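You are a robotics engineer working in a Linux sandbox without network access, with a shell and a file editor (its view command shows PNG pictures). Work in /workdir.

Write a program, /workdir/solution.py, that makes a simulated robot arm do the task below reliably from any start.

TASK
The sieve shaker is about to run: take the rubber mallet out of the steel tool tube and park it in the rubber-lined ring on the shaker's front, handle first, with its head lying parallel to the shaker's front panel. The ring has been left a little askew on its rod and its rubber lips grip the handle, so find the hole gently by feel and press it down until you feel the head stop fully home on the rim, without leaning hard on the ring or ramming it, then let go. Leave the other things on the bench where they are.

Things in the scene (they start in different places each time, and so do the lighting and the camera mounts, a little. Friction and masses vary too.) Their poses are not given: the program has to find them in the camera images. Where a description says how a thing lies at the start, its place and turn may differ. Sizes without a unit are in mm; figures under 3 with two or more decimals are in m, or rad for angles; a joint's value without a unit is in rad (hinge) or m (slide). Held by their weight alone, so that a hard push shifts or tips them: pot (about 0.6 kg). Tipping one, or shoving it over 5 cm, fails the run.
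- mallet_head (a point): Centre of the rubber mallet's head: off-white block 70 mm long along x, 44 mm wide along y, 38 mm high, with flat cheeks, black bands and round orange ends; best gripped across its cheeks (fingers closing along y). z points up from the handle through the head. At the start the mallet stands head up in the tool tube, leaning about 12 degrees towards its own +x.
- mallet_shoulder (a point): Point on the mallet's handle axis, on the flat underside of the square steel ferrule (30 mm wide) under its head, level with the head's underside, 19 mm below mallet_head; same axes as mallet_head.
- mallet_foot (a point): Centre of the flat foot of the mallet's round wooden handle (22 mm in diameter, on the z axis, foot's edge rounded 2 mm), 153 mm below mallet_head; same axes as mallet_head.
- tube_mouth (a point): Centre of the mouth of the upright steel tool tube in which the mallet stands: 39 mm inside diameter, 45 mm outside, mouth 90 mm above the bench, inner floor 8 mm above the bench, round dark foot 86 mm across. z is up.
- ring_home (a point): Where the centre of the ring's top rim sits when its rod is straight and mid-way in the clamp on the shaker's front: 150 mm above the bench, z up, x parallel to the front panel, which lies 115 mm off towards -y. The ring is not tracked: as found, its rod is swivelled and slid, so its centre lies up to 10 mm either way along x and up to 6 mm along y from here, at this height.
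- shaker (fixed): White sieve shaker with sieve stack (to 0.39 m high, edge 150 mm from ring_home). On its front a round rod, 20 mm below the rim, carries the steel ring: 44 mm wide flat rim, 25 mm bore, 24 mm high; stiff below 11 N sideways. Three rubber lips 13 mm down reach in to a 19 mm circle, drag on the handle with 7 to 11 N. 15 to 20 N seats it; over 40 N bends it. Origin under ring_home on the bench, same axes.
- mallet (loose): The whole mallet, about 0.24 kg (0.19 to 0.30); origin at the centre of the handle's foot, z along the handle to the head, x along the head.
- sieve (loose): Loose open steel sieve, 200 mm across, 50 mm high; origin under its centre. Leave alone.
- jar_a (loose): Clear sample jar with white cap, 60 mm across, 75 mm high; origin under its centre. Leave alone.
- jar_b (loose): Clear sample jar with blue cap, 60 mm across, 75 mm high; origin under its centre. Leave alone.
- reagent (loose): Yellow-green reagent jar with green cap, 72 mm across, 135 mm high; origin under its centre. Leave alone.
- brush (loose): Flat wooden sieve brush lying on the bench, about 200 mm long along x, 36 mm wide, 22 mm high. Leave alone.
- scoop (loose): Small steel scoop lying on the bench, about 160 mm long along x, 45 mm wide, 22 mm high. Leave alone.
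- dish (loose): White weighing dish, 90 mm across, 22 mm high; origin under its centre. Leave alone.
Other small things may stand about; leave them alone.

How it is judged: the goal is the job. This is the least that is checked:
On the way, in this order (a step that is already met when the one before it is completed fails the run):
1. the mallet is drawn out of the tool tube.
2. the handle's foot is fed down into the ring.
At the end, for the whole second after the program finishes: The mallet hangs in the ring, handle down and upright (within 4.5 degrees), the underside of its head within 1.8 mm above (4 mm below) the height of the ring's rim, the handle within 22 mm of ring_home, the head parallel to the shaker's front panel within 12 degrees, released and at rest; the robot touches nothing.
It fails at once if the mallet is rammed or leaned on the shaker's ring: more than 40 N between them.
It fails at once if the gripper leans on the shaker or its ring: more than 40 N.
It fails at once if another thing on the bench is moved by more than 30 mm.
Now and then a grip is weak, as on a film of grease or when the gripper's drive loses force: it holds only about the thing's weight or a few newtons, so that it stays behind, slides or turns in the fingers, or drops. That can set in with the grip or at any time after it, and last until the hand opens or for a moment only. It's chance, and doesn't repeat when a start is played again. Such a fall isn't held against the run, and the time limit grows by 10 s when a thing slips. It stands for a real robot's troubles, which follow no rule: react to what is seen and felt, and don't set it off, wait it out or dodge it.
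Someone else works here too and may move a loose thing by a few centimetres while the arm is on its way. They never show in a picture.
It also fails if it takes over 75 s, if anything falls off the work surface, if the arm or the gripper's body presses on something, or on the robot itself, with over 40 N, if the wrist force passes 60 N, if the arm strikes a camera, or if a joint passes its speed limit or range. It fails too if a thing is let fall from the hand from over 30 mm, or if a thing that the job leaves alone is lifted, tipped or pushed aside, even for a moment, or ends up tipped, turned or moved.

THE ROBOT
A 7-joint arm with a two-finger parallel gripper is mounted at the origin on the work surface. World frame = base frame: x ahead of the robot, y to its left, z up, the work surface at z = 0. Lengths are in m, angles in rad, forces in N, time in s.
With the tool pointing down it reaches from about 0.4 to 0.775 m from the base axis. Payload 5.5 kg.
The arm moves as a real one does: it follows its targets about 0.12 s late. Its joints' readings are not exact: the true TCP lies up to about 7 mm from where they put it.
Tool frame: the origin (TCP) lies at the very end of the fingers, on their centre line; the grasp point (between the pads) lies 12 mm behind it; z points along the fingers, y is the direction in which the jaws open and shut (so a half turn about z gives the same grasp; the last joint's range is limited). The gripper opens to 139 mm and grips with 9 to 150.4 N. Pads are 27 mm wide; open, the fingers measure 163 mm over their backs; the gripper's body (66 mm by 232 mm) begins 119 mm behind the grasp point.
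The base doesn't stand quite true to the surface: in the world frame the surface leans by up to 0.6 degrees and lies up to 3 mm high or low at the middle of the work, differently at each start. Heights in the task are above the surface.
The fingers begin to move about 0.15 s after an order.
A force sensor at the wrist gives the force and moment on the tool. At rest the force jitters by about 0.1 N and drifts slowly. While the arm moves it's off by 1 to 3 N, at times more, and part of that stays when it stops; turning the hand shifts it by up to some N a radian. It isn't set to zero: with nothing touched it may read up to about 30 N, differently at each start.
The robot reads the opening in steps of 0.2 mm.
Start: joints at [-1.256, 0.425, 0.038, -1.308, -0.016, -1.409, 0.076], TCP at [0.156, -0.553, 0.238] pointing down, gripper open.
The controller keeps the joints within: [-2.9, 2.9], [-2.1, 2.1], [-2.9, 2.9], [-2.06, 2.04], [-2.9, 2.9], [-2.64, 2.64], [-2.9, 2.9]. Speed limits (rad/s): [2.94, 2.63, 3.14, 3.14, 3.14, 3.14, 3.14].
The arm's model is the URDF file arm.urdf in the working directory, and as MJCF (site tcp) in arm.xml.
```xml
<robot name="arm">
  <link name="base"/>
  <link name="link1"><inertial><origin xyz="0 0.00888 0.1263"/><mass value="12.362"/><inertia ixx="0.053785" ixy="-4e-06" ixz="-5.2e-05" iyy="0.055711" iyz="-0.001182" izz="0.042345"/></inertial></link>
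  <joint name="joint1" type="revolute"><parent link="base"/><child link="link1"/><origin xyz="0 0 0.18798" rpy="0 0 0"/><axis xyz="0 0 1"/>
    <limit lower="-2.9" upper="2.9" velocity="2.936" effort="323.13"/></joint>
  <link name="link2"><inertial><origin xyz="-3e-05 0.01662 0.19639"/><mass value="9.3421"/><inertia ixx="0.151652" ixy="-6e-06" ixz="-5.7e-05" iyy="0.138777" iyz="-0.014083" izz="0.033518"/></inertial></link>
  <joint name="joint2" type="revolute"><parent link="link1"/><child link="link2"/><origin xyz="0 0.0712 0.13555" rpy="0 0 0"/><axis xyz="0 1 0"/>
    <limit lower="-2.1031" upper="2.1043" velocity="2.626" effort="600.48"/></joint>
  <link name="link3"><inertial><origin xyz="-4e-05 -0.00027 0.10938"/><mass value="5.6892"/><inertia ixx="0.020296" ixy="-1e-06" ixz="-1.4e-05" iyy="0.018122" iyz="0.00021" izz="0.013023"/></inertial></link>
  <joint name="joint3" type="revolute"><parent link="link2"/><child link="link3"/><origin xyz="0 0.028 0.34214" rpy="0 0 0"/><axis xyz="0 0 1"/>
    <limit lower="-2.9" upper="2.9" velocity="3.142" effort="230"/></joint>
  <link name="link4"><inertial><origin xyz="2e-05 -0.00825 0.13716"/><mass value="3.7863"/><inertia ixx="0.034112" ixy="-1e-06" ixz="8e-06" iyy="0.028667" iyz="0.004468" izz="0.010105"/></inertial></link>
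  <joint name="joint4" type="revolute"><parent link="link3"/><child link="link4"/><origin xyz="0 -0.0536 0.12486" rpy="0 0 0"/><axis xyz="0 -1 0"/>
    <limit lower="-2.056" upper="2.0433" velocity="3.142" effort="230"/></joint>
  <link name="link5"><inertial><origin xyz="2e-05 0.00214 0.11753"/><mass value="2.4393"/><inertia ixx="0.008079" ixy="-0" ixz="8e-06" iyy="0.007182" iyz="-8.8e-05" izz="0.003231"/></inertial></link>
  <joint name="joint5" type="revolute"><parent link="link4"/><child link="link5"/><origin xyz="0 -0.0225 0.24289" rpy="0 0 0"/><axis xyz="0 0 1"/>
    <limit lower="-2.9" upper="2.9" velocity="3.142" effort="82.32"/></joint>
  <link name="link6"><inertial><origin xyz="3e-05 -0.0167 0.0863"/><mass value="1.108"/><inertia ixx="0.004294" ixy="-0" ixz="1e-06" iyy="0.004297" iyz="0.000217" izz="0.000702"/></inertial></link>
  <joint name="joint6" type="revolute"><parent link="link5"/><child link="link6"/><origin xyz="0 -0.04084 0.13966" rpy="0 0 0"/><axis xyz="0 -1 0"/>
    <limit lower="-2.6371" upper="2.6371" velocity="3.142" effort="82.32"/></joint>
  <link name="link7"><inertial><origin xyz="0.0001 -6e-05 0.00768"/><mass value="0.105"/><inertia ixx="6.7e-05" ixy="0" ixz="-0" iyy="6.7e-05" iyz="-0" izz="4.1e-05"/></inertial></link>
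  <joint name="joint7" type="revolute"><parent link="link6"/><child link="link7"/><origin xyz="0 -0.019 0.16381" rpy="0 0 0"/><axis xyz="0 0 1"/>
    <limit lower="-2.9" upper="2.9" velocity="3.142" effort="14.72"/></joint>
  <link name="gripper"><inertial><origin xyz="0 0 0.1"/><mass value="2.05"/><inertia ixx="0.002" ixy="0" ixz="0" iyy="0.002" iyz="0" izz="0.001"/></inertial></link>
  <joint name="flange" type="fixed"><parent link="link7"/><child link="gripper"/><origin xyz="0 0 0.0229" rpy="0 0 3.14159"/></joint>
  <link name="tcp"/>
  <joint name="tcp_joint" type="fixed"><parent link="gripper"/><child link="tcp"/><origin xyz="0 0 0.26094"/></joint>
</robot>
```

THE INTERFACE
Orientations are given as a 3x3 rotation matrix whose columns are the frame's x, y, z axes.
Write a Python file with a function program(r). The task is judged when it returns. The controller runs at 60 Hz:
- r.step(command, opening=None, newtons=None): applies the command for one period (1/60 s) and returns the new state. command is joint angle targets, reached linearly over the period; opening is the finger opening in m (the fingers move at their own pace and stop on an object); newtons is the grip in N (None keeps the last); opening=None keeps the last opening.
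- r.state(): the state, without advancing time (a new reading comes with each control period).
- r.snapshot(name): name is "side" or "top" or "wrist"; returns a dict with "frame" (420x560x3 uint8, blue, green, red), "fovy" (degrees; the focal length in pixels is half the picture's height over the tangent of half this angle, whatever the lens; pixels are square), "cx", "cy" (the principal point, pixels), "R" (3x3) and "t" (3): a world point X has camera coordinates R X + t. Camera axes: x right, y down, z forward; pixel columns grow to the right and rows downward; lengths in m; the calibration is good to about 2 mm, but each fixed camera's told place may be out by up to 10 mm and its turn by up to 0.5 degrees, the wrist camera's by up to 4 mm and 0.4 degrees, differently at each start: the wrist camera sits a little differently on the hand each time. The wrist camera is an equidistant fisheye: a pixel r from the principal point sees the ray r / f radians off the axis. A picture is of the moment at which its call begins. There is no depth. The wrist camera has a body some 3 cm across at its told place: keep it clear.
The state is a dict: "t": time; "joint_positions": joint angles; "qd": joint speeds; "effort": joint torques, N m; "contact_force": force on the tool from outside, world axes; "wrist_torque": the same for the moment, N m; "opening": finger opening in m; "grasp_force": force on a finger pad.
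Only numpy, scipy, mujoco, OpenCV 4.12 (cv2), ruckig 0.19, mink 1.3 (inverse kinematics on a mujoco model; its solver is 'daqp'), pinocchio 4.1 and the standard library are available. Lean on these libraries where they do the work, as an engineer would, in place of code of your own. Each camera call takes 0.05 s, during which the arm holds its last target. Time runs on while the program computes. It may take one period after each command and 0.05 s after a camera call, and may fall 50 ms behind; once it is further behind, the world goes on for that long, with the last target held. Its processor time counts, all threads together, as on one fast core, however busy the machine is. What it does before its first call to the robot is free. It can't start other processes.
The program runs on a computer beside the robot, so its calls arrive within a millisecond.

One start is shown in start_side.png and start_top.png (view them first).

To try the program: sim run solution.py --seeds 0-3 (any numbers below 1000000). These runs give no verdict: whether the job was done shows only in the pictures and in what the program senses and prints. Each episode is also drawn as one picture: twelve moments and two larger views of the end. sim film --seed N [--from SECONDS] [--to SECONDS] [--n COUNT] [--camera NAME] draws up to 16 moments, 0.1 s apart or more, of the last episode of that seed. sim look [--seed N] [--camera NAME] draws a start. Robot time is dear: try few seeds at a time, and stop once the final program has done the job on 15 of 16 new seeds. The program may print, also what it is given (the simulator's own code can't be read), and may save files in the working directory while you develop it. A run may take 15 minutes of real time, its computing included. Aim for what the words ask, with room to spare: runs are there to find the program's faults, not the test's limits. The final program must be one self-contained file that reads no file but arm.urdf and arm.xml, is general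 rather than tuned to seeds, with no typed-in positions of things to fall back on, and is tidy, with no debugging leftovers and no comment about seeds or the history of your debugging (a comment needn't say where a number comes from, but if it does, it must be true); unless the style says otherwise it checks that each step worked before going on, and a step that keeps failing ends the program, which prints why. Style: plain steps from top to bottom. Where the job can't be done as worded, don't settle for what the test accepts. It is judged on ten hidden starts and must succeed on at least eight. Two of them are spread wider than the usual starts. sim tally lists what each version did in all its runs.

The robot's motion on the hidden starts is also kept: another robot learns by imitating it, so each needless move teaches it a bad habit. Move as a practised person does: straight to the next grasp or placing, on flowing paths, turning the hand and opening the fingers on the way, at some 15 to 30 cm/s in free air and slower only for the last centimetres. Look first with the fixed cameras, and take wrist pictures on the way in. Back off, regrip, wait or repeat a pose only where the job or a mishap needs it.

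```bash
cd /workdir; ls -la; cat arm.xml; sim --help; nproc
```

View /workdir/start_side.png

View /workdir/start_top.png

```text
total 644
drwxr-xr-x  3 agent agent   4096 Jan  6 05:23 .
drwxr-xr-x 23 root  root    4096 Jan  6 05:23 ..
-rw-r--r--  1 agent agent   3478 Jan  1  1970 arm.urdf
-rw-r--r--  1 agent agent   2420 Jan  1  1970 arm.xml
drwxr-xr-x  2 agent agent   4096 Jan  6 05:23 pics
-rw-r--r--  1 agent agent 336785 Jan  1  1970 start_side.png
-rw-r--r--  1 agent agent 295597 Jan  1  1970 start_top.png
<mujoco model="arm">
  <compiler angle="radian" eulerseq="XYZ"/>
  <worldbody>
    <body name="link1" pos="0 0 0.18798" euler="0 0 0">
      <joint name="joint1" axis="0 0 1" range="-2.9 2.9" armature="12.3"/>
      <inertial pos="0 0.00888 0.1263" mass="12.362" fullinertia="0.053785 0.055711 0.042345 -4e-06 -5.2e-05 -0.001182"/>
      <body name="link2" pos="0 0.0712 0.13555" euler="0 0 0">
        <joint name="joint2" axis="0 1 0" range="-2.1031 2.1043" armature="34"/>
        <inertial pos="-3e-05 0.01662 0.19639" mass="9.3421" fullinertia="0.151652 0.138777 0.033518 -6e-06 -5.7e-05 -0.014083"/>
        <body name="link3" pos="0 0.028 0.34214" euler="0 0 0">
          <joint name="joint3" axis="0 0 1" range="-2.9 2.9" armature="4.43"/>
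          <inertial pos="-4e-05 -0.00027 0.10938" mass="5.6892" fullinertia="0.020296 0.018122 0.013023 -1e-06 -1.4e-05 0.00021"/>
          <body name="link4" pos="0 -0.0536 0.12486" euler="0 0 0">
            <joint name="joint4" axis="0 -1 0" range="-2.056 2.0433" armature="3.27"/>
            <inertial pos="2e-05 -0.00825 0.13716" mass="3.7863" fullinertia="0.034112 0.028667 0.010105 -1e-06 8e-06 0.004468"/>
            <body name="link5" pos="0 -0.0225 0.24289" euler="0 0 0">
              <joint name="joint5" axis="0 0 1" range="-2.9 2.9" armature="0.524"/>
              <inertial pos="2e-05 0.00214 0.11753" mass="2.4393" fullinertia="0.008079 0.007182 0.003231 -0 8e-06 -8.8e-05"/>
              <body name="link6" pos="0 -0.04084 0.13966" euler="0 0 0">
                <joint name="joint6" axis="0 -1 0" range="-2.6371 2.6371" armature="0.489"/>
                <inertial pos="3e-05 -0.0167 0.0863" mass="1.108" fullinertia="0.004294 0.004297 0.000702 -0 1e-06 0.000217"/>
                <body name="link7" pos="0 -0.019 0.16381" euler="0 0 0">
                  <joint name="joint7" axis="0 0 1" range="-2.9 2.9" armature="0.0973"/>
                  <inertial pos="0.0001 -6e-05 0.00768" mass="0.105" fullinertia="6.7e-05 6.7e-05 4.1e-05 0 -0 -0"/>
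                  <body name="gripper" pos="0 0 0.0229" euler="0 0 3.14159">
                    <inertial pos="0 0 0.100" mass="2.05" diaginertia="0.002 0.002 0.001"/>
                    <site name="tcp" pos="0 0 0.26094"/>
                  </body>
                </body>
              </body>
            </body>
          </body>
        </body>
      </body>
    </body>
  </worldbody>
</mujoco>usage: sim [-h] {run,look,film,tally} ...

positional arguments:
  {run,look,film,tally}

options:
  -h, --help            show this help message and exit
4
```

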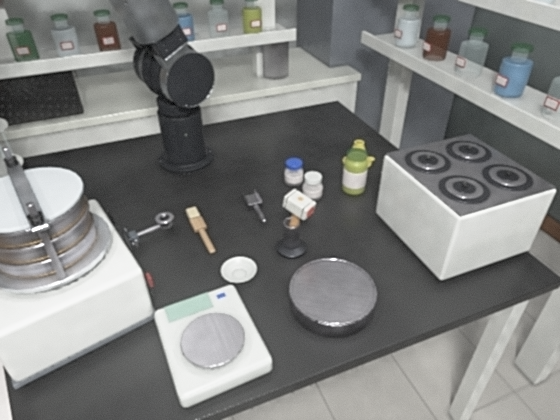

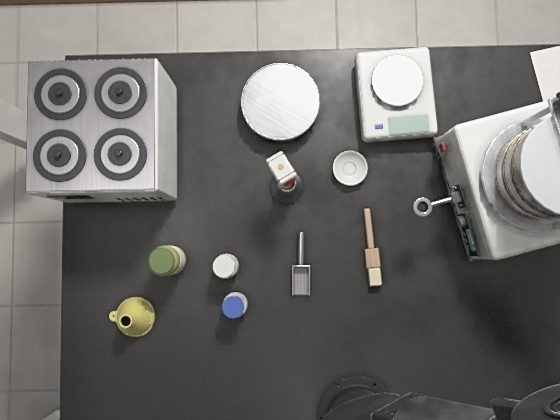

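```bash
cd /workdir; for c in run look film tally; do sim $c -h; done; ls pics; sim look --seed 1; sim look --seed 2 --camera wrist; ls pics; python3 -c "import matplotlib; print('mpl')"
```

```text
usage: sim run [-h] [--seeds SEEDS] [--film] program

positional arguments:
  program

options:
  -h, --help     show this help message and exit
  --seeds SEEDS
  --film
usage: sim look [-h] [--seed SEED] [--camera CAMERA]

options:
  -h, --help       show this help message and exit
  --seed SEED
  --camera CAMERA
usage: sim film [-h] [--seed SEED] [--from START] [--to STOP] [--n N]
                [--camera CAMERA]

options:
  -h, --help       show this help message and exit
  --seed SEED
  --from START
  --to STOP
  --n N
  --camera CAMERA
usage: sim tally [-h] [program]

positional arguments:
  program

options:
  -h, --help  show this help message and exit
picture: /workdir/pics/look_1.png
picture: /workdir/pics/look_2.png
look_1.png
look_2.png
Traceback (most recent call last):
  File "<string>", line 1, in <module>
    import matplotlib; print('mpl')
    ^^^^^^^^^^^^^^^^^
ModuleNotFoundError: No module named 'matplotlib'
```

View /workdir/pics/look_1.png

View /workdir/pics/look_2.png

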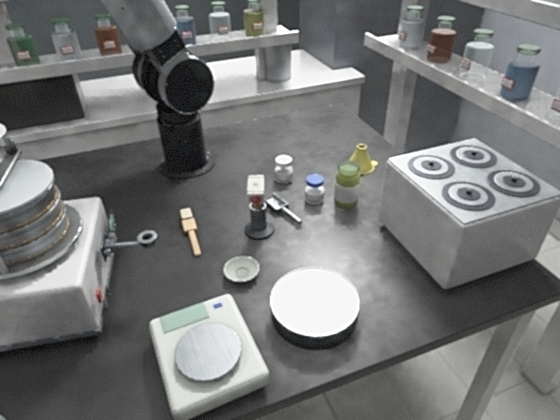

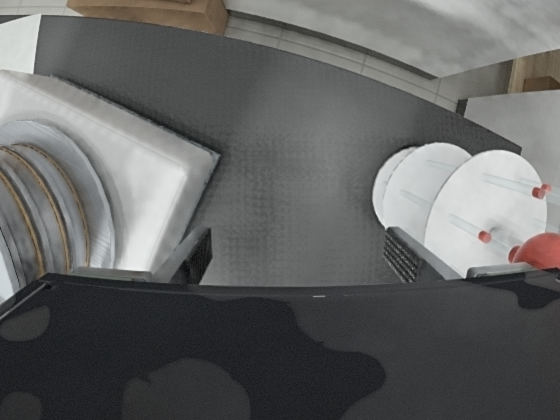

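```bash
cd /workdir; mkdir -p dev/data; cat > dev/grab.py <<'E'
import numpy as np, pickle, os, time
def program(r):
    s=r.state()
    d={n:r.snapshot(n) for n in ("side","top","wrist")}
    d['state']=s
    k=str(time.time())
    pickle.dump(d,open(f'/workdir/dev/data/g_{k}.pkl','wb'))
    print(k, s)
    for n in ("side","top","wrist"):
        c=d[n]; print(n,c['fovy'],c['cx'],c['cy'],np.round(c['R'],3).tolist(),np.round(-np.array(c['R']).T@c['t'],4))
E
time sim run dev/grab.py --seeds 0-1; ls dev/data pics
```

```text
seed 0: ran (1.45 s)
  peaks (forces smoothed over 0.04 s; joint_speed as a share of its limit): {'wrist_N': 0.05, 'joint_speed': 0.0}
  printed:
    1799213044.3452184 {'t': 0.0, 'joint_positions': array([-1.2564029 ,  0.42478042,  0.03767857, -1.30898159, -0.01553301,
           -1.40881665,  0.07640854]), 'qd': array([-6.71830164e-04, -4.28835206e-04, -8.38828173e-04,  2.54210046e-05,
            6.30545632e-04,  1.15343277e-03, -3.53031524e-04]), 'effort': array([-1.78133744e-01, -7.20104042e+01, -3.08198525e+00,  2.57901106e+01,
           -1.86904884e+00, -2.37258002e-02,  4.26368780e-03]), 'contact_force': array([ 2.32283448,  4.46432368, -7.47773143]), 'wrist_torque': array([ 0.14908732, -0.0095173 ,  0.03909492]), 'grasp_force': 0.0, 'opening': 0.13869}
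    side 51.736126379896405 279.2562726231049 205.45280561624782 [[0.34, 0.94, 0.018], [0.554, -0.185, -0.812], [-0.76, 0.286, -0.584]] [ 1.3715 -0.1791  0.7833]
    top 46.14964723889395 281.6377073086621 211.8084187726638 [[-0.01, -1.0, -0.004], [-0.997, 0.01, -0.083], [0.083, 0.003, -0.997]] [0.4179 0.142  1.2731]
    wrist 65.70646984690485 274.95433727925183 207.17880082795807 [[-0.962, -0.272, 0.0], [-0.264, 0.937, 0.229], [-0.062, 0.22, -0.973]] [ 0.1955 -0.6281  0.4796]
seed 1: ran (1.45 s)
  peaks (forces smoothed over 0.04 s; joint_speed as a share of its limit): {'wrist_N': 0.03, 'joint_speed': 0.0}
  printed:
    1799213043.7114823 {'t': 0.0, 'joint_positions': array([-1.25640412,  0.4253952 ,  0.03766254, -1.30898601, -0.01554049,
           -1.40879954,  0.07639765]), 'qd': array([-5.39761700e-04, -5.46676102e-05,  7.78083233e-04, -4.93962581e-06,
            2.39292537e-04,  8.81939504e-04,  2.88690499e-04]), 'effort': array([ 4.68382504e-01, -6.14670169e+01, -2.82928550e+00,  2.57509456e+01,
           -1.79382528e+00, -5.10870384e-02,  4.20516916e-03]), 'contact_force': array([ 0.66476635, -4.25608711, -1.92823733]), 'wrist_torque': array([ 0.01248917, -0.01059313,  0.01437613]), 'grasp_force': 0.0, 'opening': 0.13869}
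    side 51.736126379896405 279.2562726231049 205.45280561624782 [[0.365, 0.931, -0.027], [0.542, -0.236, -0.807], [-0.757, 0.28, -0.59]] [ 1.3776 -0.1603  0.7904]
    top 46.14964723889395 281.6377073086621 211.8084187726638 [[-0.02, -1.0, -0.005], [-0.996, 0.02, -0.084], [0.085, 0.003, -0.996]] [0.4059 0.1618 1.2891]
    wrist 65.70646984690485 274.95433727925183 207.17880082795807 [[-0.962, -0.272, 0.0], [-0.264, 0.937, 0.23], [-0.063, 0.221, -0.973]] [ 0.1955 -0.6282  0.4792]
2 run
dev/data:
g_1799213043.7114823.pkl
g_1799213044.3452184.pkl

pics:
look_1.png
look_2.png

real	0m4.087s
user	0m0.016s
sys	0m0.008s
```

```bash
cd /workdir; rm dev/data/*; sed -i 's/^    print(k, s)/    print(k)/; /^    for n in/d; /^        c=d/d' dev/grab.py; sim run dev/grab.py --seeds 0-23 > dev/grab.log; python3 - <<'E'
import re,os
t=open('dev/grab.log').read()
for s,k in re.findall(r'seed (\d+):.*?printed:\s+([\d.]+)',t,re.S):
    os.rename(f'dev/data/g_{k}.pkl',f'dev/data/s{s}.pkl')
import pickle,cv2,numpy as np
for cam in ('top','side'):
  for b in (0,12):
    ims=[pickle.load(open(f'dev/data/s{s}.pkl','rb'))[cam]['frame'] for s in range(b,b+12)]
    cv2.imwrite(f'pics/m_{cam}{b}.png',np.vstack([np.hstack(ims[i:i+3]) for i in range(0,12,3)]))
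E
```

View /workdir/pics/m_top0.png

View /workdir/pics/m_side0.png

View /workdir/pics/m_top12.png

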